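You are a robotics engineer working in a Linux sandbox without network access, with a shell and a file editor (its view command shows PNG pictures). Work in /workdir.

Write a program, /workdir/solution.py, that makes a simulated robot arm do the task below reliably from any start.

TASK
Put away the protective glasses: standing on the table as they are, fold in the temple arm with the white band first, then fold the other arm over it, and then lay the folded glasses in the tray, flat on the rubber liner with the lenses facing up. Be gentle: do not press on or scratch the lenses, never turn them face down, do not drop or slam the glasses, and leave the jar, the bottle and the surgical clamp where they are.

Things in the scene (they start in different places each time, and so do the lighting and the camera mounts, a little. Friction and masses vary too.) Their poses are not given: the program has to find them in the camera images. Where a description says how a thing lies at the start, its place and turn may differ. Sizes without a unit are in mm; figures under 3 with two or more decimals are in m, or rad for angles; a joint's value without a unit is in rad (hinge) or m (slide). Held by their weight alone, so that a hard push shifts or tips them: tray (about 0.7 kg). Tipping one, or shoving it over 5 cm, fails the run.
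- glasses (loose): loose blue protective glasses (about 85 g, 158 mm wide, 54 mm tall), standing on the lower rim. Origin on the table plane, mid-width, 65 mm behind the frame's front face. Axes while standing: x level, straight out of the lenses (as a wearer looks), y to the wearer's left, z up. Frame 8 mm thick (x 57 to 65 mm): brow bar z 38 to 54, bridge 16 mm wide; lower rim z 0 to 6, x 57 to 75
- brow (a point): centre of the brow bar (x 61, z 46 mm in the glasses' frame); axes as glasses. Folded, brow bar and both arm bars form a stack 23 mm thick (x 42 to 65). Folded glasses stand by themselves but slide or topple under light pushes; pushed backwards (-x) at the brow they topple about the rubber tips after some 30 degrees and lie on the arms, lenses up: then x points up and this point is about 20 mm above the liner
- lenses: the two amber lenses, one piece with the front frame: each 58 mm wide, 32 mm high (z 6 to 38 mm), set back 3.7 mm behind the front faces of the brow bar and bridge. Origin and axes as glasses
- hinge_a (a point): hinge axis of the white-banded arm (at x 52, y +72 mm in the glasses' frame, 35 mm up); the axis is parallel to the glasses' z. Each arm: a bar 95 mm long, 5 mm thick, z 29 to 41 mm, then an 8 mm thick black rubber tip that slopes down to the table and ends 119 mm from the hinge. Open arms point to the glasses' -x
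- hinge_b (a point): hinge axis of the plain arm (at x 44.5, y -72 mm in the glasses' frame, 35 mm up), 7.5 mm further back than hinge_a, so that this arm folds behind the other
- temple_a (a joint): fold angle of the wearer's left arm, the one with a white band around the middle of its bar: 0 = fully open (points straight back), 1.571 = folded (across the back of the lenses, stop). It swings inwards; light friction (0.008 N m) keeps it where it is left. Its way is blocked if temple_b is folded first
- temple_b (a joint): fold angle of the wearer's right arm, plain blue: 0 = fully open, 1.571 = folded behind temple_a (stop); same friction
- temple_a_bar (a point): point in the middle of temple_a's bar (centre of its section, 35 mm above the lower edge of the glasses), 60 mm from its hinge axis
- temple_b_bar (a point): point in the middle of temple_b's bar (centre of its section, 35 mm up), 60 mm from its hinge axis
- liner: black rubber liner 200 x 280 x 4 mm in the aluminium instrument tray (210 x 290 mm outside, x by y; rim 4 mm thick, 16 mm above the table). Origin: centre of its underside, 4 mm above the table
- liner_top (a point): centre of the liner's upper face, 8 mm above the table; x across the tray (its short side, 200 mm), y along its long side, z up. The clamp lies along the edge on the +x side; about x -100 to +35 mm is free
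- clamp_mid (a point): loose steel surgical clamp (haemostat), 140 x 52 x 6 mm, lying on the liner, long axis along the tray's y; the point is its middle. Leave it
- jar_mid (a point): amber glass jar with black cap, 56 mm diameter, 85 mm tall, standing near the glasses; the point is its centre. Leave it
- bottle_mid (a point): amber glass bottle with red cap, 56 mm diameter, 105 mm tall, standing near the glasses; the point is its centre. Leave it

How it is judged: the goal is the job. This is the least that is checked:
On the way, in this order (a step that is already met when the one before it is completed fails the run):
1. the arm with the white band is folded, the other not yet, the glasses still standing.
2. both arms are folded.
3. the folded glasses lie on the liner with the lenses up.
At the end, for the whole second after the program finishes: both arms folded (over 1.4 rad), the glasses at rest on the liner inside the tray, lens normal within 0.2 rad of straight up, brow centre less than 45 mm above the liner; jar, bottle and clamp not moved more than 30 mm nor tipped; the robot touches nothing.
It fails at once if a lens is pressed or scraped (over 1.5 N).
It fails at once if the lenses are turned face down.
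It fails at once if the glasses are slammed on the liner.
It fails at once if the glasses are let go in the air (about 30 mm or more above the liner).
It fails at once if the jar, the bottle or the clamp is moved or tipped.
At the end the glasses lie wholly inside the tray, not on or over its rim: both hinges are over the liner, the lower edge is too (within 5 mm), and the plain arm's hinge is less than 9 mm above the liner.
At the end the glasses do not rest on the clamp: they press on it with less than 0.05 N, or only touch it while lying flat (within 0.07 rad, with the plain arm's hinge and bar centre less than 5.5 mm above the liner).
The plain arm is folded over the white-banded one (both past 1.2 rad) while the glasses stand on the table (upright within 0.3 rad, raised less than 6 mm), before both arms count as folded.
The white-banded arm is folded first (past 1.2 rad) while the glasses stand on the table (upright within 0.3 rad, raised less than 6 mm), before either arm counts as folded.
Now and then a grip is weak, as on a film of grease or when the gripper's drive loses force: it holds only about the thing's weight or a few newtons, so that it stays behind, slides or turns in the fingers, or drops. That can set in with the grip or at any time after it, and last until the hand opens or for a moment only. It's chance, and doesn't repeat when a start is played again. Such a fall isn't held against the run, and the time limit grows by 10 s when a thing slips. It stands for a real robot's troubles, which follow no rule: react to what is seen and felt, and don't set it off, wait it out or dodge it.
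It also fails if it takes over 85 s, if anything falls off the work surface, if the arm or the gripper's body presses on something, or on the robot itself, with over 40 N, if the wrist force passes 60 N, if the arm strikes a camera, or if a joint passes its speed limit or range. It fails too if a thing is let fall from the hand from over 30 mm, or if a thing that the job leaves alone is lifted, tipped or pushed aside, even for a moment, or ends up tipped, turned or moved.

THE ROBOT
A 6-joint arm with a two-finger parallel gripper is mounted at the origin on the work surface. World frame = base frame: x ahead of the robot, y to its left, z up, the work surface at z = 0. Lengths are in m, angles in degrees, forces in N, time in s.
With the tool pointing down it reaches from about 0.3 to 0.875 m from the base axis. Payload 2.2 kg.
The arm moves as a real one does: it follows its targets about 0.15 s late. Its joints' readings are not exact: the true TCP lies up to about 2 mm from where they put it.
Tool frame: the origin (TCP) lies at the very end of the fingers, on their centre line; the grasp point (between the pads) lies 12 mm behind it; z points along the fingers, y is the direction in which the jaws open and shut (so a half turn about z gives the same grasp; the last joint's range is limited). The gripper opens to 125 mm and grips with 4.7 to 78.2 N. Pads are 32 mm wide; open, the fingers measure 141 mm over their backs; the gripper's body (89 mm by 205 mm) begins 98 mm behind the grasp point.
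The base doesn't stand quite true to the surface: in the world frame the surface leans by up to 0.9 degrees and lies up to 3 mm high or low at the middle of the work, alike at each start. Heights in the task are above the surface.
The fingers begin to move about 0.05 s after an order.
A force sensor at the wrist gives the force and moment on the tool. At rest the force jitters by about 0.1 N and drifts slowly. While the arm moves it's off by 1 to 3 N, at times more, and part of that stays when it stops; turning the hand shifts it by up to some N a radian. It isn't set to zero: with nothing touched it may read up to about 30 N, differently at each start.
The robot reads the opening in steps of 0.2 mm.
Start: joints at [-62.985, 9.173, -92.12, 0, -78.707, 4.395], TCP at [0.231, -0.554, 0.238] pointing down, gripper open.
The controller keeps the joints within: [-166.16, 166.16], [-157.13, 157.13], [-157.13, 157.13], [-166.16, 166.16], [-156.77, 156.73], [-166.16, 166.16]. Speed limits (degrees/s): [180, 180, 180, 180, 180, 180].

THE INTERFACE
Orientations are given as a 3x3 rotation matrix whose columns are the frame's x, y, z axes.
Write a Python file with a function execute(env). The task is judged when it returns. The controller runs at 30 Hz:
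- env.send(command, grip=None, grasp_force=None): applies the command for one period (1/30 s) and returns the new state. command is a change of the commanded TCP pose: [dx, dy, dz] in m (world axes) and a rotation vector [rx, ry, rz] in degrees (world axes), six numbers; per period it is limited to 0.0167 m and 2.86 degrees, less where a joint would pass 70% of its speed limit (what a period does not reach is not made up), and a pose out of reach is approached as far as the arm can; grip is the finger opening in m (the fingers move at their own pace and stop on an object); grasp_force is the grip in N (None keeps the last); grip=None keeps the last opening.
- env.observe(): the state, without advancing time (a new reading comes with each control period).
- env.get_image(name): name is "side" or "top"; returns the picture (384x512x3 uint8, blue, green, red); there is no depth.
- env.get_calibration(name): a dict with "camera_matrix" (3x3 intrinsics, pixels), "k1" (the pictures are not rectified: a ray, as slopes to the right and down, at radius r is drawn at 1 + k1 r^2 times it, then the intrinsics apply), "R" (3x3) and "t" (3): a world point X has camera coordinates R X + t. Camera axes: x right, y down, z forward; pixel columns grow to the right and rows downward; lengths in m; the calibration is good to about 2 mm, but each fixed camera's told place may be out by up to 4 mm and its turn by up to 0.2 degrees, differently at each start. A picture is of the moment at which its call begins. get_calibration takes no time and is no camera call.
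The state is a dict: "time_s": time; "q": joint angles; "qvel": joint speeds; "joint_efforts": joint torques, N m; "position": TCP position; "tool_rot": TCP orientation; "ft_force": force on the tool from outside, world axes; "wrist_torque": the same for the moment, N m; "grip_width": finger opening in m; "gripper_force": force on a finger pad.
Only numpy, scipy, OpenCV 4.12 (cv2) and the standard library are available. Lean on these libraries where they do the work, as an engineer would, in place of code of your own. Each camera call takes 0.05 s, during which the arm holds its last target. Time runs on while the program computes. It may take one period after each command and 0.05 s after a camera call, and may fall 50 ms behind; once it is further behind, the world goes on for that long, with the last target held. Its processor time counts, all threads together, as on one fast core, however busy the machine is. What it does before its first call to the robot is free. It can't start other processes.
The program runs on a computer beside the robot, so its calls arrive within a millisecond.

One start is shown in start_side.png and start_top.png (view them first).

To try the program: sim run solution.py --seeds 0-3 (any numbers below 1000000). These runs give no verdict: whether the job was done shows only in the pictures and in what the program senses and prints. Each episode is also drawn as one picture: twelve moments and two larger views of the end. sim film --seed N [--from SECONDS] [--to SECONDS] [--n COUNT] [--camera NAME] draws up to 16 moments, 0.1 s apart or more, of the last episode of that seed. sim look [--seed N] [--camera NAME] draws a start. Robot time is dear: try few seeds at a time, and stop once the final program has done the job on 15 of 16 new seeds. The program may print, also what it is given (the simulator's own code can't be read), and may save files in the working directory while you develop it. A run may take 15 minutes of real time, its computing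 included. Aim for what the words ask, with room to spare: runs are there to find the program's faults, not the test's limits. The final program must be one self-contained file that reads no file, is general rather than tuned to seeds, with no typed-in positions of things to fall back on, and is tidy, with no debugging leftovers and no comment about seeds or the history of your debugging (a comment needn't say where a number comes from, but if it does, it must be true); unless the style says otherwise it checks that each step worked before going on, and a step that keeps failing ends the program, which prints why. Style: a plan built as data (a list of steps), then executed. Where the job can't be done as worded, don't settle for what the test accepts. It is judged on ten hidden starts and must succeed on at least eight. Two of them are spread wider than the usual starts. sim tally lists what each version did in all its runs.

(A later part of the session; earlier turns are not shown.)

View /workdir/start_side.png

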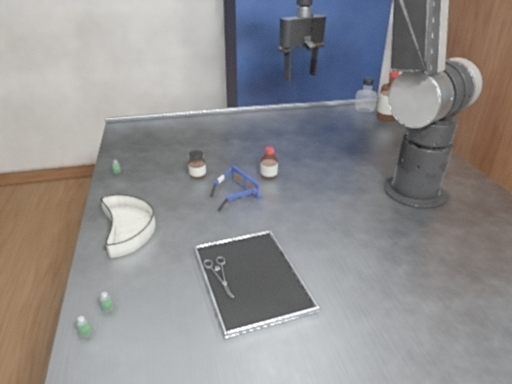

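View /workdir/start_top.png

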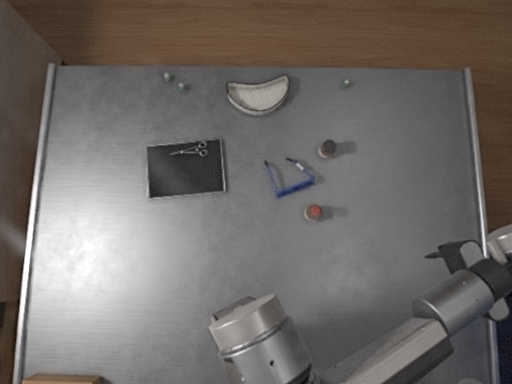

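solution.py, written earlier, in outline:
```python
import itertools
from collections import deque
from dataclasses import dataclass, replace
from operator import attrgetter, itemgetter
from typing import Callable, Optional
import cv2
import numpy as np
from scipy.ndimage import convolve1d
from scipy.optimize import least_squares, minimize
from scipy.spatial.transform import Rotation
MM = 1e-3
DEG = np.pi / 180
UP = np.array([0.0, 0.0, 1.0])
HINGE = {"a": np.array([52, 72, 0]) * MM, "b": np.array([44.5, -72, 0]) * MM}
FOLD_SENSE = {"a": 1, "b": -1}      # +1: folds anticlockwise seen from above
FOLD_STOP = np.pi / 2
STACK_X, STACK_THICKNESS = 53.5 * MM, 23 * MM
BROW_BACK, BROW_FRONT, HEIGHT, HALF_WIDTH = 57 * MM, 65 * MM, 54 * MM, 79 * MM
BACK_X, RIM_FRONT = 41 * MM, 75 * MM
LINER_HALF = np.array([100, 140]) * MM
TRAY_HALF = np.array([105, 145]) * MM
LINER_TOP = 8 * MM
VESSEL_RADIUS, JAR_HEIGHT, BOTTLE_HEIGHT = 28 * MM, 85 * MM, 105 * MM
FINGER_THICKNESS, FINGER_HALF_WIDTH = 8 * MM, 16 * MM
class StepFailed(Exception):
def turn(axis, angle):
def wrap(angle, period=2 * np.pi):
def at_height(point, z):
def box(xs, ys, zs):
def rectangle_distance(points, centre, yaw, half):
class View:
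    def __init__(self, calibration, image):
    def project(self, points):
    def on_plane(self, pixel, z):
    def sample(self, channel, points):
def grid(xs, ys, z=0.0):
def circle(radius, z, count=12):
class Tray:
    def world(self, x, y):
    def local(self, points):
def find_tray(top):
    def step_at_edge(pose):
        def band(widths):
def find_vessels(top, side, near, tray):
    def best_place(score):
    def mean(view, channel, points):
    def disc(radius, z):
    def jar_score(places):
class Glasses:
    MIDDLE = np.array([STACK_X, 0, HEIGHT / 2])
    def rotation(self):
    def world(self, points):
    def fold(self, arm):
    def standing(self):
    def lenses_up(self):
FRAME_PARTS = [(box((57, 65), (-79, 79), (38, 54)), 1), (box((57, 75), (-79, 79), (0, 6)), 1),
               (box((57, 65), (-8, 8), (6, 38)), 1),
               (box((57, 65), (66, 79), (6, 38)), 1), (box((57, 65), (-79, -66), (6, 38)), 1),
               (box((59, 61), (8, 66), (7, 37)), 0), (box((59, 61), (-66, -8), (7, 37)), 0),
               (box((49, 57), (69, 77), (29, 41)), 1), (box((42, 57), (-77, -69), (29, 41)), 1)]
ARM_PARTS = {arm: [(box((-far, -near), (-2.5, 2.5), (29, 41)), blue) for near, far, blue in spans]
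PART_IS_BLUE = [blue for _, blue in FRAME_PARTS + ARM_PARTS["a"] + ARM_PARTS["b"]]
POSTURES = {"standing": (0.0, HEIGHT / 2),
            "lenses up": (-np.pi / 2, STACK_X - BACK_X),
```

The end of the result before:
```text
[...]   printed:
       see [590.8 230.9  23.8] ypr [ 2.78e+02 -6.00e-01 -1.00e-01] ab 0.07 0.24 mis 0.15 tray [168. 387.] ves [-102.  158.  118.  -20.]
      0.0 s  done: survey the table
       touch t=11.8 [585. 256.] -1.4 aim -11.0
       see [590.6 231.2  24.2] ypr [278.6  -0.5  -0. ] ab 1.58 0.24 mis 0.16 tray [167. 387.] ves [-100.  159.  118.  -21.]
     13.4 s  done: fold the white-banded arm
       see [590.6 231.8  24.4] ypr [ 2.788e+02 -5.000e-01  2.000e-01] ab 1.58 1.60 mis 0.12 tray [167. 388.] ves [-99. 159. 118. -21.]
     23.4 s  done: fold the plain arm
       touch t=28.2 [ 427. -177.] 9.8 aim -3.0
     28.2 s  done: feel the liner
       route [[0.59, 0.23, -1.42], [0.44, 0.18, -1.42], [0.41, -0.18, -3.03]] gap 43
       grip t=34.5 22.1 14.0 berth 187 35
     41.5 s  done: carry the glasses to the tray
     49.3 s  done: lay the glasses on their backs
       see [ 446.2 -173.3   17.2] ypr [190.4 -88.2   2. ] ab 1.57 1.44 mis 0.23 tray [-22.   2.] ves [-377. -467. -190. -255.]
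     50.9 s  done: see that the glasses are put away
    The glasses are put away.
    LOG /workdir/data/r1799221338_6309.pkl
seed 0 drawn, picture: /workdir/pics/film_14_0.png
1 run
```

View /workdir/pics/film_14_0.png

```bash
cd /workdir; sim film --seed 0 --from 42.5 --to 49.5 --n 16 --camera side; sim film --seed 0 --camera xx
cat > pl.py <<'E'
import pickle,sys,numpy as np
from solution import *
L=pickle.load(open(f'data/run{sys.argv[1]}.pkl','rb'));a,b,k=float(sys.argv[2]),float(sys.argv[3]),int(sys.argv[4])
np.set_printoptions(precision=1,suppress=True,linewidth=170)
S=L['s']
for i in range(4,len(S),k):
    p,s=S[i];p=S[i-4][0]
    if a<s['time_s']<b:print('%.2f'%s['time_s'],s['position']*1e3,(s['position']-p[:3])*1e3,Rotation.from_matrix(s['tool_rot']@hand_rotation(p).T).as_rotvec(degrees=True),'tilt %.0f w %.1f/%.1f f %.1f'%(p[4]/DEG,s['grip_width']*1e3,p[5]*1e3,s['gripper_force']),s['ft_force'])
E
python3 pl.py 0 33 50 5
```

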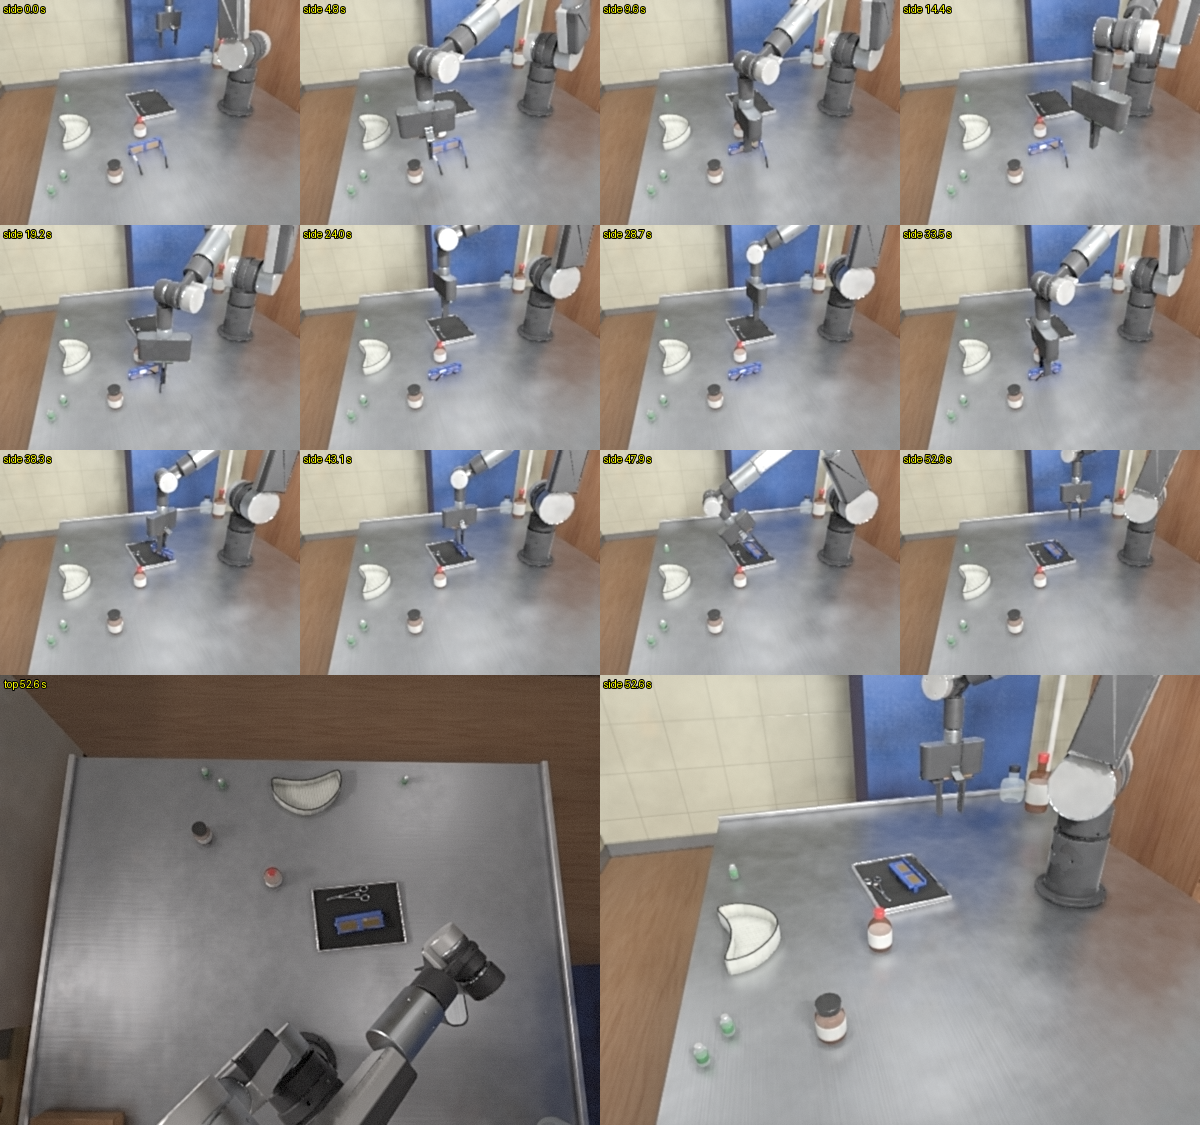

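```text
picture: /workdir/pics/part_0_0.png
33.05 [590.9 231.4  29.3] [ 0.3 -0.4  1.4] [ 0. -0. -0.] tilt 0 w 55.9/56.0 f 0.0 [ -4.    3.7 -12.7]
33.22 [591.4 231.6  29.2] [ 0.8 -0.2  1.4] [ 0.  -0.1 -0. ] tilt 0 w 55.9/56.0 f 0.0 [ -3.8   3.7 -12.4]
33.38 [591.5 231.6  29.2] [ 0.9 -0.1  1.4] [ 0.1 -0.1 -0. ] tilt 0 w 54.6/55.9 f 0.0 [ -4.    3.7 -12.7]
33.55 [591.3 231.6  29. ] [ 0.8 -0.2  1.2] [ 0.  -0.1 -0. ] tilt 0 w 43.3/47.9 f 0.0 [ -3.9   3.6 -12.5]
33.72 [591.1 231.5  28.7] [ 0.5 -0.3  0.9] [ 0. -0. -0.] tilt 0 w 37.2/37.4 f 0.0 [ -3.8   3.6 -12.7]
33.88 [591.1 231.4  28.7] [ 0.5 -0.3  1. ] [ 0. -0. -0.] tilt 0 w 32.3/34.4 f 0.0 [ -4.1   3.5 -12.7]
34.05 [591.1 231.4  28.7] [ 0.5 -0.3  1. ] [ 0.  -0.1 -0. ] tilt 0 w 25.8/27.9 f 0.0 [ -4.1   3.5 -12.6]
34.22 [591.1 231.4  28.7] [ 0.5 -0.3  0.9] [ 0. -0. -0.] tilt 0 w 22.1/21.4 f 14.0 [ -4.1   3.4 -12.7]
34.38 [591.1 231.5  28.7] [ 0.5 -0.3  0.9] [ 0.  -0.1 -0. ] tilt 0 w 22.1/0.0 f 14.0 [ -4.    3.5 -12.5]
34.55 [591.1 231.4  28.7] [ 0.5 -0.3  1. ] [ 0. -0. -0.] tilt 0 w 22.1/0.0 f 14.0 [ -4.    3.5 -12.6]
34.72 [591.1 231.5  28.7] [ 0.5 -0.3  0.8] [ 0. -0. -0.] tilt 0 w 22.1/0.0 f 14.0 [ -4.    3.5 -12.4]
34.88 [589.7 230.8  30.5] [-0.9 -0.9 -0.9] [-0.   0.1 -0. ] tilt 0 w 22.1/0.0 f 14.0 [ -4.5   4.3 -13.7]
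35.05 [590.3 231.2  38.7] [-0.2 -0.6 -0.4] [ 0.  0. -0.] tilt 0 w 22.1/0.0 f 14.0 [ -4.    3.3 -13.8]
35.22 [591.3 231.6  43.3] [ 0.7 -0.1  0.6] [ 0.1 -0.1 -0. ] tilt 0 w 22.1/0.0 f 14.0 [ -4.1   3.5 -13.3]
35.38 [591.  231.4  44. ] [ 0.7 -0.3  1.2] [ 0.1 -0.1 -0. ] tilt 0 w 22.1/0.0 f 14.0 [ -3.1   4.  -13.8]
35.55 [580.6 226.5  44.4] [ 0.4 -1.4  1.6] [ 0.  -0.1 -0.1] tilt 0 w 22.1/0.0 f 14.0 [ -2.6   2.7 -13.2]
35.72 [558.9 218.5  44.7] [ 1.1 -1.1  1.8] [ 0.  -0.  -0.1] tilt 0 w 22.1/0.0 f 14.0 [ -4.    4.3 -13.9]
35.88 [535.9 210.   45.4] [ 1.6 -0.9  2.4] [ 0.  -0.1 -0.1] tilt 0 w 22.1/0.0 f 14.0 [ -4.1   3.3 -13.1]
36.05 [512.6 201.5  45.8] [ 1.7 -0.7  2.7] [ 0.1 -0.1 -0.1] tilt 0 w 22.1/0.0 f 14.0 [ -3.7   4.  -12.8]
36.22 [489.3 192.9  46.2] [ 1.9 -0.6  2.9] [ 0.1 -0.1 -0.1] tilt 0 w 22.1/0.0 f 14.0 [ -5.1   2.5 -14. ]
36.38 [466.1 184.3  46.5] [ 2.  -0.5  3.1] [ 0.1 -0.1 -0.2] tilt 0 w 22.1/0.0 f 14.0 [ -4.9   3.7 -14.5]
36.55 [447.2 173.   46.8] [ 2.5 -0.   3.3] [ 0.1 -0.2 -0.4] tilt 0 w 22.1/0.0 f 14.0 [ -4.2   4.3 -13.4]
36.72 [440.7 151.6  46.2] [1.6 0.8 2.6] [ 0.1 -0.2  0. ] tilt 0 w 22.1/0.0 f 14.0 [ -4.1   3.9 -14.4]
36.88 [438.4 127.   46.4] [1.4 1.1 2.6] [ 0.1 -0.2  0.2] tilt 0 w 22.1/0.0 f 14.0 [ -4.2   5.  -13.5]
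37.05 [437.  102.5  48.5] [2.1 1.3 2.7] [ 0.1 -0.3  0.2] tilt 0 w 22.1/0.0 f 14.0 [ -1.9   3.8 -13.7]
37.22 [435.2  78.5  54.4] [2.3 1.2 2.3] [ 0.1 -0.3  0.2] tilt 0 w 22.1/0.0 f 14.0 [ -1.6   4.7 -13.1]
37.38 [433.8  54.4  59.7] [2.8 1.3 2.2] [ 0.1 -0.4  0.2] tilt 0 w 22.1/0.0 f 14.0 [ -1.2   6.1 -12.5]
37.55 [431.5  29.5  61. ] [2.6 1.1 2.6] [ 0.1 -0.4  0.2] tilt 0 w 22.1/0.0 f 14.0 [ -1.    5.3 -15.1]
37.72 [429.4   4.5  61.2] [2.5 1.1 2.6] [ 0.  -0.4  0.2] tilt 0 w 22.1/0.0 f 14.0 [ -0.    6.5 -13.2]
37.88 [427.3 -20.5  61.4] [2.5 1.  2.6] [ 0.  -0.4  0.2] tilt 0 w 22.1/0.0 f 14.0 [ -0.5   6.9 -12.1]
38.05 [425.2 -45.5  61.5] [2.5 0.9 2.6] [-0.  -0.4  0.2] tilt 0 w 22.1/0.0 f 14.0 [  1.    7.4 -14.3]
38.22 [421.7 -70.4  61. ] [1.  0.9 1.9] [-0.  -0.3  0.2] tilt 0 w 22.1/0.0 f 14.0 [  1.5   7.1 -12.8]
38.38 [419.6 -95.4  61.2] [1.  0.9 2. ] [-0.1 -0.3  0.2] tilt 0 w 22.1/0.0 f 14.0 [  2.8   6.6 -12.3]
38.55 [ 417.4 -120.2   61.4] [0.8 0.9 1.9] [-0.1 -0.3  0.2] tilt 0 w 22.1/0.0 f 14.0 [  2.5   7.2 -13. ]
38.72 [ 415.1 -145.    61.5] [0.6 1.  1.9] [-0.1 -0.2  0.2] tilt 0 w 22.1/0.0 f 14.0 [  4.7   7.2 -14.4]
38.88 [ 413.  -167.8   61.6] [0.5 1.7 1.8] [-0.1 -0.2  0.5] tilt 0 w 22.1/0.0 f 14.0 [  3.9   5.6 -13.4]
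39.05 [ 412.3 -177.7   61.1] [0.6 1.1 1.3] [-0.1 -0.1  0.4] tilt 0 w 22.1/0.0 f 14.0 [  5.5   6.5 -13.5]
39.22 [ 412.1 -178.6   60.4] [0.3 0.5 0.9] [-0.1 -0.   0.1] tilt 0 w 22.1/0.0 f 14.0 [  4.8   7.4 -13.2]
39.38 [ 414.2 -179.4   56. ] [ 2.5 -0.3  2.2] [-0.1 -0.2  0. ] tilt 0 w 22.1/0.0 f 14.0 [  6.    6.8 -12.8]
39.55 [ 412.2 -179.    48.8] [0.5 0.1 1.8] [-0.  0. -0.] tilt 0 w 22.1/0.0 f 14.0 [  5.3   7.  -14.6]
39.72 [ 412.6 -179.3   47.7] [ 0.8 -0.2  1.4] [-0.1 -0.  -0. ] tilt 0 w 22.1/0.0 f 14.0 [  5.6   6.8 -13.4]
39.88 [ 412.6 -179.3   47.6] [ 0.8 -0.2  1.3] [-0.1 -0.1 -0. ] tilt 0 w 22.1/0.0 f 14.0 [  5.4   6.8 -13.3]
40.05 [ 412.5 -179.3   46.3] [ 0.8 -0.3  1.1] [-0.1 -0.1 -0. ] tilt 0 w 22.1/0.0 f 14.0 [  5.2   7.4 -13.5]
40.22 [ 412.3 -179.3   43.9] [ 0.6 -0.2  1.1] [-0.1 -0.  -0. ] tilt 0 w 22.1/0.0 f 14.0 [  5.2   7.  -13.4]
40.38 [ 412.2 -179.2   41.5] [ 0.5 -0.2  1.1] [-0.1 -0.  -0. ] tilt 0 w 22.1/0.0 f 14.0 [  5.3   7.  -13.6]
40.55 [ 412.2 -179.2   40.5] [ 0.5 -0.2  1.1] [-0.1 -0.  -0. ] tilt 0 w 22.1/0.0 f 14.0 [  5.6   6.9 -13.5]
40.72 [ 412.4 -179.3   40.4] [ 0.6 -0.2  1.1] [-0.1 -0.  -0. ] tilt 0 w 22.1/0.0 f 14.0 [  5.4   7.  -13.4]
40.88 [ 412.6 -179.4   40.6] [ 0.8 -0.3  1.3] [-0.1 -0.1 -0. ] tilt 0 w 24.8/25.1 f 0.0 [  5.5   7.2 -12.4]
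41.05 [ 412.5 -179.4   40.6] [ 0.8 -0.3  1.3] [-0.1 -0.1 -0. ] tilt 0 w 25.0/25.1 f 0.0 [  5.5   6.9 -12.5]
41.22 [ 412.5 -179.4   40.6] [ 0.8 -0.3  1.3] [-0.1 -0.1 -0. ] tilt 0 w 26.4/25.1 f 0.0 [  5.4   6.9 -12.6]
41.38 [ 412.3 -179.3   40.4] [ 0.6 -0.2  1.1] [-0.1 -0.  -0. ] tilt 0 w 35.7/32.2 f 0.0 [  5.6   6.9 -12.7]
41.55 [ 412.3 -179.3   40.4] [ 0.5 -0.2  1.1] [-0.1 -0.  -0. ] tilt 0 w 39.8/39.9 f 0.0 [  5.4   7.  -12.6]
41.72 [ 412.3 -179.3   40.4] [ 0.5 -0.2  0.7] [-0.1 -0.  -0. ] tilt 0 w 40.0/40.1 f 0.0 [  5.7   7.1 -12.9]
41.88 [ 410.4 -178.7   44. ] [-1.4  0.4 -0.5] [-0.   0.1 -0. ] tilt 0 w 40.0/40.1 f 0.0 [  4.6   7.  -12.8]
42.05 [ 411.4 -179.4   52.3] [ 0.2 -0.3  0.3] [-0.1 -0.1 -0.1] tilt 0 w 36.1/38.8 f 0.0 [  6.4   6.7 -12.5]
42.22 [ 409.2 -180.6   56.9] [ 2.9 -0.9  2.1] [-0.1 -0.3 -0.1] tilt 0 w 26.6/29.0 f 0.0 [  6.7   7.3 -11.8]
42.38 [ 405.  -180.3   56.1] [ 1.1 -0.3  1.3] [-0.1 -0.1 -0.1] tilt 0 w 24.0/24.1 f 0.0 [  5.1   6.8 -12.8]
42.55 [ 404.6 -180.3   55.9] [ 0.8 -0.3  1.1] [-0.1 -0.  -0. ] tilt -0 w 24.0/24.0 f 0.0 [  5.4   6.8 -12.5]
42.72 [ 404.3 -180.2   55.7] [ 0.5 -0.2  0.9] [-0.1 -0.  -0. ] tilt -0 w 24.0/24.0 f 0.0 [  5.7   6.8 -12.5]
42.88 [ 403.3 -180.1   55.1] [-0.4 -0.1  0.3] [-0.  0.  0.] tilt -0 w 24.0/24.0 f 0.0 [  5.5   6.9 -12.7]
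43.05 [ 403.4 -179.9   55.1] [-0.4  0.   0.3] [-0.  0.  0.] tilt -0 w 23.8/24.0 f 0.0 [  5.6   7.  -12.7]
43.22 [ 403.2 -179.8   54.5] [-0.6  0.2 -0.3] [ 0.   0.1 -0.1] tilt -0 w 18.1/21.4 f 0.0 [  5.9   6.8 -12.1]
43.38 [ 403.5 -180.    54.6] [-1.5 -0.2 -0.5] [ 0.   0.3 -0.2] tilt -2 w 11.6/12.2 f 0.0 [  5.3   7.6 -13.1]
43.55 [ 407.5 -179.7   55.3] [-0.4 -0.2 -0.5] [ 0.1 -0.  -0.1] tilt -5 w 11.0/11.0 f 0.1 [  5.    7.  -13.5]
43.72 [ 410.5 -179.1   55.3] [-0.3  0.  -1. ] [ 0.1 -0.1 -0. ] tilt -9 w 11.0/11.0 f 0.1 [  4.7   6.5 -13.3]
43.88 [ 413.7 -178.7   55.4] [-0.1  0.1 -1.3] [ 0.1 -0.1 -0. ] tilt -13 w 11.0/11.0 f 0.1 [  5.4   6.6 -12.9]
44.05 [ 416.8 -178.4   55.3] [-0.   0.1 -1.6] [ 0.1 -0.1 -0. ] tilt -16 w 11.0/11.0 f 0.0 [  4.8   6.  -13.4]
44.22 [ 419.8 -178.1   55. ] [ 0.   0.  -1.9] [ 0.1 -0.1 -0. ] tilt -20 w 11.0/11.0 f 0.0 [  5.7   6.8 -14.1]
44.38 [ 422.9 -177.8   54.5] [ 0.2  0.1 -2.3] [ 0.1 -0.1 -0. ] tilt -24 w 11.0/11.0 f 0.0 [  4.1   6.7 -14.8]
44.55 [ 425.9 -177.4   53.7] [ 0.2  0.1 -2.7] [ 0.1 -0.1 -0. ] tilt -27 w 11.0/11.0 f 0.0 [  4.8   6.4 -14.4]
44.72 [ 429.  -177.    52.8] [ 0.3  0.1 -3.1] [ 0.1 -0.1 -0. ] tilt -31 w 11.0/11.0 f 0.0 [  5.1   6.4 -15. ]
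44.88 [ 432.7 -176.5   50.7] [ 0.3  0.2 -4.2] [ 0.1 -0.3 -0. ] tilt -34 w 11.4/11.2 f 0.1 [  5.7   6.9 -15.1]
45.05 [ 436.3 -176.    50.5] [-0.4  0.2 -2.4] [ 0.1 -0.1 -0. ] tilt -35 w 12.2/11.9 f 0.1 [  4.5   6.1 -14.5]
45.22 [ 440.3 -175.8   50.4] [-0.3 -0.  -0.2] [ 0.  -0.1 -0. ] tilt -35 w 12.8/12.8 f 0.1 [  4.2   6.6 -14.7]
45.38 [ 441.4 -175.7   49.9] [-0.4 -0.1  0.1] [-0. -0.  0.] tilt -35 w 13.0/13.0 f 0.1 [  4.4   6.7 -15. ]
45.55 [ 441.5 -175.7   49.9] [-0.2 -0.   0.1] [-0. -0.  0.] tilt -35 w 14.6/13.4 f 0.1 [  4.2   6.7 -15. ]
45.72 [ 440.9 -175.6   51. ] [ 0.9  0.2 -0. ] [-0.  -0.1  0. ] tilt -35 w 21.1/18.3 f 0.1 [  4.5   7.1 -14.9]
45.88 [ 437.8 -175.4   53.1] [ 0.7  0.8 -0. ] [-0.  -0.   0.1] tilt -35 w 29.4/26.7 f 0.1 [  4.2   6.3 -15.1]
46.05 [ 434.3 -175.8   55.2] [0.3 0.7 0.1] [ 0.  -0.   0.1] tilt -35 w 38.0/35.2 f 0.1 [  4.7   6.3 -15.1]
46.22 [ 431.1 -176.5   57.2] [ 0.   0.3 -0. ] [ 0. -0.  0.] tilt -35 w 46.5/43.8 f 0.1 [  4.9   6.5 -14.6]
46.38 [ 428.1 -177.    59.3] [-0.   0.2 -0.1] [ 0. -0.  0.] tilt -35 w 55.2/52.3 f 0.1 [  4.5   7.1 -15.1]
46.55 [ 425.1 -177.4   61.3] [-0.   0.1 -0.1] [ 0.  0. -0.] tilt -35 w 62.8/60.8 f 0.1 [  4.6   7.  -14.8]
46.72 [ 424.4 -177.5   61.7] [-0.   0.1  0. ] [ 0.  0. -0.] tilt -35 w 66.0/65.8 f 0.1 [  4.6   6.8 -15. ]
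46.88 [ 425.  -177.6   59.7] [-1.9 -0.3  0.3] [ 0.   0.2 -0. ] tilt -35 w 66.2/66.3 f 0.1 [  4.5   7.6 -14.9]
47.05 [ 428. -178.   57.] [-1.4 -1.   0.2] [-0.   0.1 -0.1] tilt -35 w 66.2/66.3 f 0.1 [  4.3   6.4 -15. ]
47.22 [ 431.  -177.4   54. ] [-0.8 -0.6  0.1] [-0.   0.1 -0. ] tilt -35 w 66.2/66.3 f 0.1 [  4.9   7.  -15.7]
47.38 [ 433.5 -176.7   51.1] [-0.4 -0.2  0. ] [-0.  0. -0.] tilt -35 w 66.2/66.3 f 0.1 [  4.7   7.1 -14.9]
47.55 [ 435.6 -176.3   48. ] [-0.3  0.   0.1] [0. 0. 0.] tilt -35 w 66.2/66.3 f 0.1 [  4.6   6.8 -15.2]
47.72 [ 437.4 -176.    44.8] [-0.3  0.1  0. ] [0. 0. 0.] tilt -35 w 66.2/66.3 f 0.1 [  4.6   7.  -14.8]
47.88 [ 439.  -175.8   41.4] [-0.2  0.1  0. ] [0. 0. 0.] tilt -35 w 66.2/66.3 f 0.1 [  5.2   7.7 -15.3]
48.05 [ 440.4 -175.7   38.3] [-0.3  0.1  0.1] [ 0.  0. -0.] tilt -35 w 66.2/66.3 f 0.1 [  4.8   6.9 -15. ]
48.22 [ 443.  -175.3   36.5] [-0.2  0.1 -0. ] [ 0.  0. -0.] tilt -35 w 66.2/66.3 f 0.0 [  4.7   6.6 -15.1]
48.38 [ 447.1 -175.1   36.1] [ 0.3  0.  -0.4] [ 0.  -0.1  0. ] tilt -35 w 66.2/66.3 f 0.0 [  4.4   6.8 -14.9]
48.55 [ 448.7 -174.8   36.2] [-0.2  0.  -0.2] [ 0. -0.  0.] tilt -35 w 66.2/66.3 f 0.0 [  4.1   6.8 -14.6]
48.72 [ 448.9 -174.7   36.6] [-0.2  0.1  0.1] [ 0.  0. -0.] tilt -35 w 66.2/66.3 f 0.0 [  4.2   6.3 -15. ]
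48.88 [ 451.5 -174.2   41. ] [-0.3  0.3  0.6] [ 0.   0.1 -0. ] tilt -35 w 66.2/66.3 f 0.0 [  3.8   6.2 -15.7]
49.05 [ 460.5 -173.5   53. ] [0.1 0.  0.1] [-0. -0. -0.] tilt -35 w 66.2/66.3 f 0.0 [  5.1   5.3 -14.7]
49.22 [ 469.  -172.6   64.5] [-0.  -0.1 -0.7] [-0.  -0.1  0. ] tilt -35 w 66.2/66.3 f 0.0 [  4.2   7.9 -14.4]
49.38 [ 471.4 -172.1   68.5] [-0.4  0.1 -0.7] [ 0. -0.  0.] tilt -35 w 66.2/66.3 f 0.0 [  4.5   6.7 -14.4]
49.55 [ 471.3 -171.1   68.9] [-0.6  1.1 -1.3] [ 0.1 -0.3  0.1] tilt -34 w 66.2/66.3 f 0.0 [  5.5   6.6 -16. ]
49.72 [ 471.5 -170.3   82.9] [-0.4  1.8 -1.8] [ 0.2 -0.2  0.2] tilt -27 w 66.2/66.3 f 0.0 [  6.    5.8 -13.6]
49.88 [ 472.4 -170.8  110.9] [0.6 1.4 1.2] [0.1 0.4 0.2] tilt -15 w 66.2/66.3 f 0.0 [  5.2   7.5 -13. ]
refused: cameras: side, top
```

View /workdir/pics/part_0_0.png

```bash
cd /workdir; python3 - <<'E'
import pickle,numpy as np
from solution import *
S=pickle.load(open('data/run0.pkl','rb'))['s']
q=np.radians([s['q'] for p,s in S]);C=[]
for (p,s),x in zip(S,q):C.append(inverse(p,x))
C=np.array(C);t=np.array([s['time_s'] for p,s in S]);m=np.where(t>7)[0][:-1]
for j in range(6):
    A=np.column_stack([C[m-k,j] for k in range(12)]+[np.ones(len(m)),np.sign(np.round(C[m-3,j]-C[m-4,j],5))])
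    w=np.linalg.lstsq(A,q[m,j])[0];print(j,w.round(2),'lag',(w[:12]@np.arange(12)).round(2),np.degrees(w[-1]).round(3),np.degrees((A@w-q[m,j]).std()).round(3))
E
python3 pl.py 0 2 13 6
```

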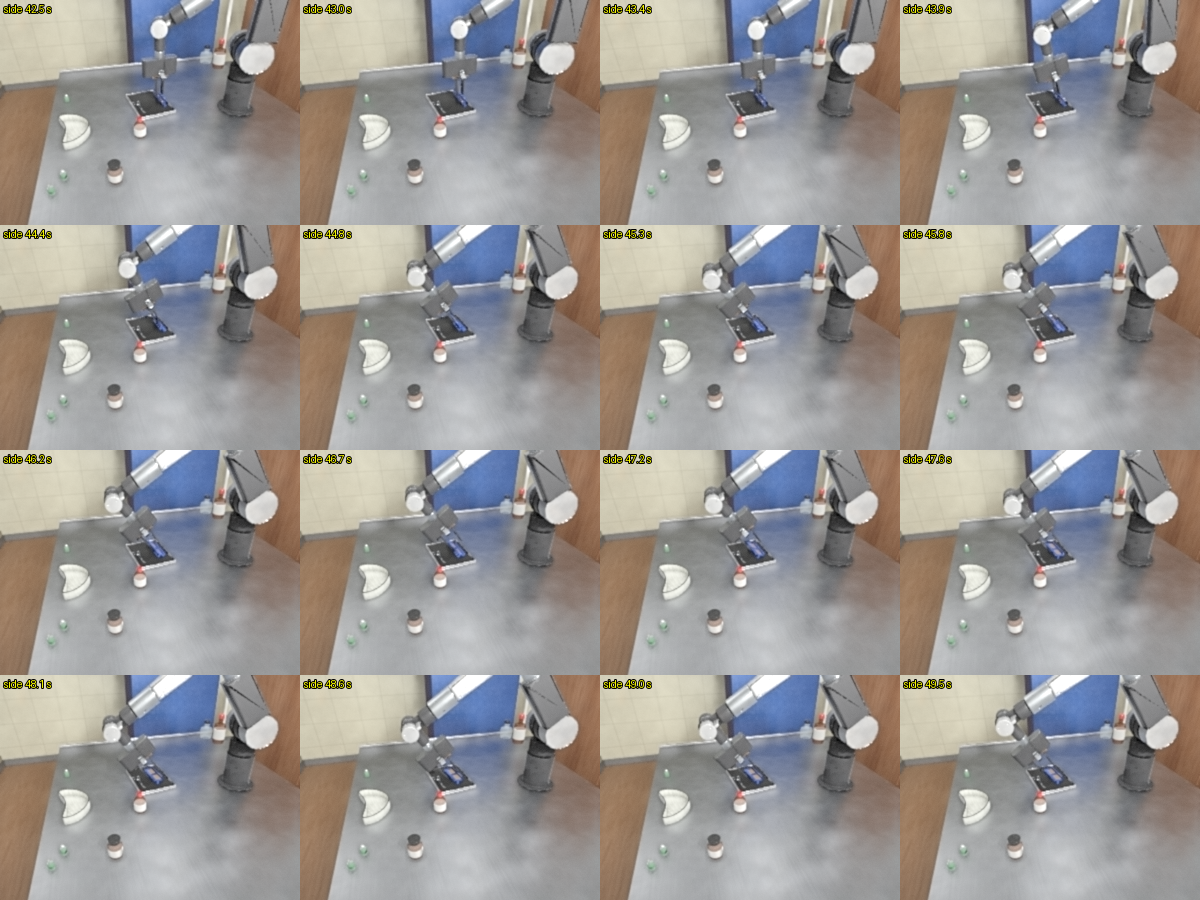

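```text
0 [ 0.13 -0.29  0.24  0.67 -0.24  0.37 -0.1  -0.22  0.42  0.93 -1.59  0.68
  0.   -0.  ] lag 4.22 -0.065 0.068
1 [ 0.15 -0.21  0.14  0.35  0.24  0.2   0.04 -0.01 -0.04  0.02  0.37 -0.25
 -0.   -0.  ] lag 4.06 -0.019 0.104
2 [ 0.17 -0.2  -0.1   0.94 -0.12  0.    0.1   0.11  0.09  0.2  -0.47  0.28
  0.01 -0.  ] lag 4.19 -0.069 0.11
3 [ 0.52 -1.16  0.47  1.37 -0.18 -0.36 -0.28  0.2   0.73  0.35 -1.43  0.77
  0.   -0.  ] lag 4.2 -0.01 0.064
4 [-0.11  0.25  0.17  0.35 -0.05 -0.    0.15  0.21  0.17 -0.07 -0.54  0.47
 -0.   -0.  ] lag 4.28 -0.045 0.092
5 [ 0.27 -0.58  0.58  0.7  -0.42 -0.01  0.35 -0.15  0.2   0.29 -0.55  0.31
  0.   -0.  ] lag 4.14 -0.026 0.066
2.18 [ 456.6 -106.6  190.6] [-2.  -7.5  7.7] [0.1 0.2 0.1] tilt 0 w 57.3/60.1 f 0.0 [  3.4   7.4 -13.5]
2.38 [492.6 -36.2 183.3] [-2.3 -8.1  7.6] [0.  0.3 0.1] tilt 0 w 47.1/49.9 f 0.0 [  4.2   5.8 -13.7]
2.58 [528.5  34.2 175.7] [-2.5 -8.6  7.4] [-0.   0.3  0.1] tilt 0 w 36.8/39.6 f 0.0 [  4.5   6.7 -12.3]
2.78 [564.6 104.7 168. ] [-2.8 -9.1  7. ] [-0.1  0.4  0.1] tilt 0 w 26.6/29.3 f 0.0 [  7.4   6.9 -15. ]
2.98 [601.8 175.6 160.1] [-1.8 -9.1  6.4] [-0.1  0.3  0.1] tilt 0 w 16.4/19.1 f 0.0 [  5.7   4.9 -12. ]
3.18 [637.9 246.3 151.8] [-1.9 -9.3  5.5] [-0.1  0.3  0.1] tilt 0 w 6.3/8.8 f 0.0 [  5.8   6.1 -13.4]
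3.38 [664.1 300.1 134.6] [ -3.7 -10.3   3.1] [-0.1  0.3  0.4] tilt 0 w 0.4/0.9 f 0.0 [  6.3   8.4 -12.4]
3.58 [669.8 309.6 101. ] [-1.1 -7.   6.6] [-0.1  0.3  0.1] tilt 0 w 0.4/0.0 f 0.0 [  6.2   6.5 -13. ]
3.78 [670.6 310.   76.2] [-0.4 -6.6  9.9] [-0.1  0.3  0. ] tilt 0 w 0.4/0.0 f 0.0 [  5.8   5.9 -13.7]
3.98 [672.9 311.3  74.5] [ 2.  -5.3 10.5] [ 0. -0.  0.] tilt 0 w 0.4/0.0 f 0.0 [  5.9   6.6 -12.3]
4.18 [674.2 312.2  72.7] [ 3.2 -4.4  8.7] [ 0.1 -0.2 -0.1] tilt 0 w 0.4/0.0 f 0.0 [  6.8   5.  -11.3]
4.38 [669.9 315.7  62.2] [-1.1 -0.9 -1.8] [-0.1  0.2  0. ] tilt 0 w 0.4/0.0 f 0.0 [  5.2   6.5 -13.8]
4.58 [670.4 316.2  62.3] [-0.6 -0.4 -1.7] [-0.1  0.1  0. ] tilt 0 w 0.4/0.0 f 0.0 [  5.9   6.4 -13.3]
4.78 [671.  316.7  63.8] [ 0.   0.1 -0.2] [-0. -0.  0.] tilt 0 w 0.4/0.0 f 0.0 [  5.9   6.5 -13. ]
4.98 [671.4 316.9  64. ] [0.4 0.3 0.1] [ 0.  -0.1  0. ] tilt 0 w 0.4/0.0 f 0.0 [  6.1   6.6 -12.8]
5.18 [673.7 318.4  61. ] [2.7 1.8 3.1] [ 0.2 -0.4  0. ] tilt 0 w 0.4/0.0 f 0.0 [  6.3   5.8 -12.3]
5.38 [671.6 317.4  46.9] [0.6 0.8 0.9] [ 0.1 -0.1 -0. ] tilt 0 w 0.4/0.0 f 0.0 [  5.8   6.8 -13. ]
5.58 [671.7 317.4  34.9] [0.7 0.8 0.9] [ 0.1 -0.1 -0. ] tilt 0 w 0.4/0.0 f 0.0 [  5.7   6.5 -12.3]
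5.78 [671.2 317.2  24.3] [0.2 0.6 1. ] [ 0. -0. -0.] tilt 0 w 0.4/0.0 f 0.0 [  6.1   5.8 -12.8]
5.98 [671.6 317.4  22.1] [0.6 0.8 1.1] [ 0.1 -0.1 -0. ] tilt 0 w 0.4/0.0 f 0.0 [  6.2   6.6 -12.6]
6.18 [671.8 317.4  22. ] [0.8 0.8 1. ] [ 0.1 -0.1  0. ] tilt 0 w 0.4/0.0 f 0.0 [  6.    6.6 -12.5]
6.38 [667.5 316.8  20.1] [-0.5  0.1 -0.9] [0.  0.  0.6] tilt 0 w 0.4/0.0 f 0.0 [  5.8   6.2 -13.2]
6.58 [657.5 317.1  20.7] [ 0.5  0.3 -0.3] [ 0.  -0.  -0.1] tilt 0 w 0.4/0.0 f 0.2 [  4.1   6.3 -13.1]
6.78 [645.9 315.7  21. ] [ 0.7  0.6 -0. ] [ 0.1 -0.  -0.2] tilt 0 w 0.4/0.0 f 0.1 [  3.6   7.  -13.2]
6.98 [634.6 312.2  21.2] [0.8 0.8 0.2] [ 0.1 -0.  -0.3] tilt 0 w 0.4/0.0 f 0.1 [  3.2   7.8 -12.3]
7.18 [624.  306.9  21.4] [0.9 0.9 0.4] [ 0.1 -0.  -0.3] tilt 0 w 0.4/0.0 f 0.1 [  1.2   8.3 -12.1]
7.38 [613.9 301.1  21.6] [0.5 2.1 0.6] [ 0.1 -0.  -0.1] tilt 0 w 0.4/0.0 f 0.1 [  0.5   7.7 -12.5]
7.58 [605.2 293.3  21.7] [0.2 2.7 0.7] [ 0.1 -0.  -0.1] tilt 0 w 0.4/0.0 f 0.1 [  0.4   7.2 -13.4]
7.78 [598.2 283.7  21.9] [0.2 2.9 0.9] [ 0.1 -0.  -0.1] tilt 0 w 0.4/0.0 f 0.1 [ -1.1   7.4 -13.1]
7.98 [593. 273.  22.] [0.3 2.9 1. ] [ 0.1  0.  -0.1] tilt 0 w 0.4/0.0 f 0.1 [ -3.7   5.5 -12.8]
8.18 [589.7 263.   22.2] [0.3 3.1 1.2] [ 0.1  0.  -0.5] tilt 0 w 0.4/0.0 f 0.1 [ -3.5   5.6 -12.6]
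8.38 [588.4 256.9  22.2] [0.2 2.8 1.2] [ 0.1  0.  -0.1] tilt 0 w 0.4/0.0 f 0.1 [ -3.9   4.4 -12.2]
8.58 [587.7 251.9  22.2] [0.2 2.7 1.2] [0.1 0.  0. ] tilt 0 w 0.4/0.0 f 0.1 [ -3.8   4.4 -13.3]
8.78 [587.5 247.2  22.2] [0.2 2.8 1.2] [ 0.1  0.  -0.1] tilt 0 w 0.4/0.0 f 0.1 [ -3.    3.9 -12.8]
8.98 [587.6 244.3  21.9] [0.4 1.8 0.9] [ 0.1  0.  -0.1] tilt 0 w 0.4/0.0 f 0.1 [ -4.3   3.4 -12.3]
9.18 [587.7 243.8  21.8] [0.6 1.1 0.8] [ 0.1  0.1 -0. ] tilt 0 w 0.4/0.0 f 0.0 [ -4.2   3.5 -12.7]
9.38 [586.6 247.9  21.3] [ 0.3 -0.7  0.3] [ 0.1  0.1 -0.1] tilt 0 w 0.4/0.0 f 0.0 [ -4.1   3.2 -12.7]
9.58 [586.1 256.2  21.6] [0.8 0.2 0.6] [0.1 0.  0. ] tilt 0 w 0.4/0.0 f 0.0 [ -4.    3.8 -12.7]
9.78 [585.8 257.   21.4] [0.6 0.6 0.5] [ 0.1  0.1 -0. ] tilt 0 w 0.4/0.0 f 0.0 [ -4.    3.4 -12.6]
9.98 [586.1 257.2  17.2] [0.9 0.8 1.2] [ 0.1  0.1 -0. ] tilt 0 w 0.4/0.0 f 0.0 [ -4.6   4.  -12.9]
10.18 [586.1 257.3  12.5] [0.9 0.9 1.4] [ 0.1  0.1 -0. ] tilt 0 w 0.4/0.0 f 0.0 [ -4.    3.9 -13.1]
10.38 [586.1 257.4  12. ] [0.9 1.  1. ] [ 0.1  0.  -0. ] tilt 0 w 0.4/0.0 f 0.0 [ -4.1   3.5 -12.7]
10.58 [585.9 257.3  10.5] [0.7 0.9 0.8] [ 0.1  0.1 -0. ] tilt 0 w 0.4/0.0 f 0.0 [ -4.    3.5 -12.5]
10.78 [585.7 257.1   8.3] [0.5 0.7 0.6] [ 0.1  0.1 -0. ] tilt 0 w 0.4/0.0 f 0.0 [ -4.4   3.2 -12.6]
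10.98 [585.7 257.2   6.3] [0.5 0.8 0.7] [ 0.1  0.1 -0. ] tilt 0 w 0.4/0.0 f 0.0 [ -3.8   3.5 -12.7]
11.18 [585.7 257.2   4.3] [0.5 0.8 0.6] [ 0.1  0.1 -0. ] tilt 0 w 0.4/0.0 f 0.0 [ -4.3   3.7 -13. ]
11.38 [585.7 257.2   2.4] [0.5 0.8 0.7] [ 0.1  0.1 -0. ] tilt 0 w 0.4/0.0 f 0.0 [ -4.3   3.4 -12.8]
11.58 [585.7 257.1   0.3] [0.5 0.8 0.7] [ 0.1  0.1 -0. ] tilt 0 w 0.4/0.0 f 0.0 [ -4.1   3.6 -12.8]
11.78 [585.8 257.2  -1.3] [0.6 0.8 1. ] [ 0.1  0.1 -0. ] tilt 0 w 0.4/0.0 f 0.8 [ -4.7   3.  -10.5]
11.98 [586.  257.3  -1.4] [ 0.8  0.9 -0.5] [ 0.1  0.  -0. ] tilt 0 w 0.4/0.0 f 1.0 [ -4.6   3.5 -10.3]
12.18 [582.2 255.3  10.4] [-3.  -1.1 -0.9] [-0.1  0.5 -0. ] tilt 0 w 0.4/0.0 f 0.0 [ -4.2   3.2 -14.3]
12.38 [585.6 257.2  57.1] [ 0.4  0.8 -0.3] [0.1 0.1 0. ] tilt 0 w 0.4/0.0 f 0.0 [ -4.4   4.6 -13.4]
12.58 [585.5 257.7 106.4] [ 0.4  1.1 -0.9] [ 0.1 -0.  -0.1] tilt 0 w 0.4/0.0 f 0.0 [ -3.6   3.5 -12.5]
12.78 [568.3 282.6 138.4] [ 2.2  2.5 -0. ] [ 0.2 -0.3 -0.3] tilt 0 w 0.4/0.0 f 0.0 [ -4.    2.5 -11.2]
12.98 [520.9 340.5 142.3] [3.4 0.2 2.3] [ 0.2 -0.1 -0. ] tilt 0 w 0.4/0.0 f 0.0 [ -3.9   2.  -11.9]
```

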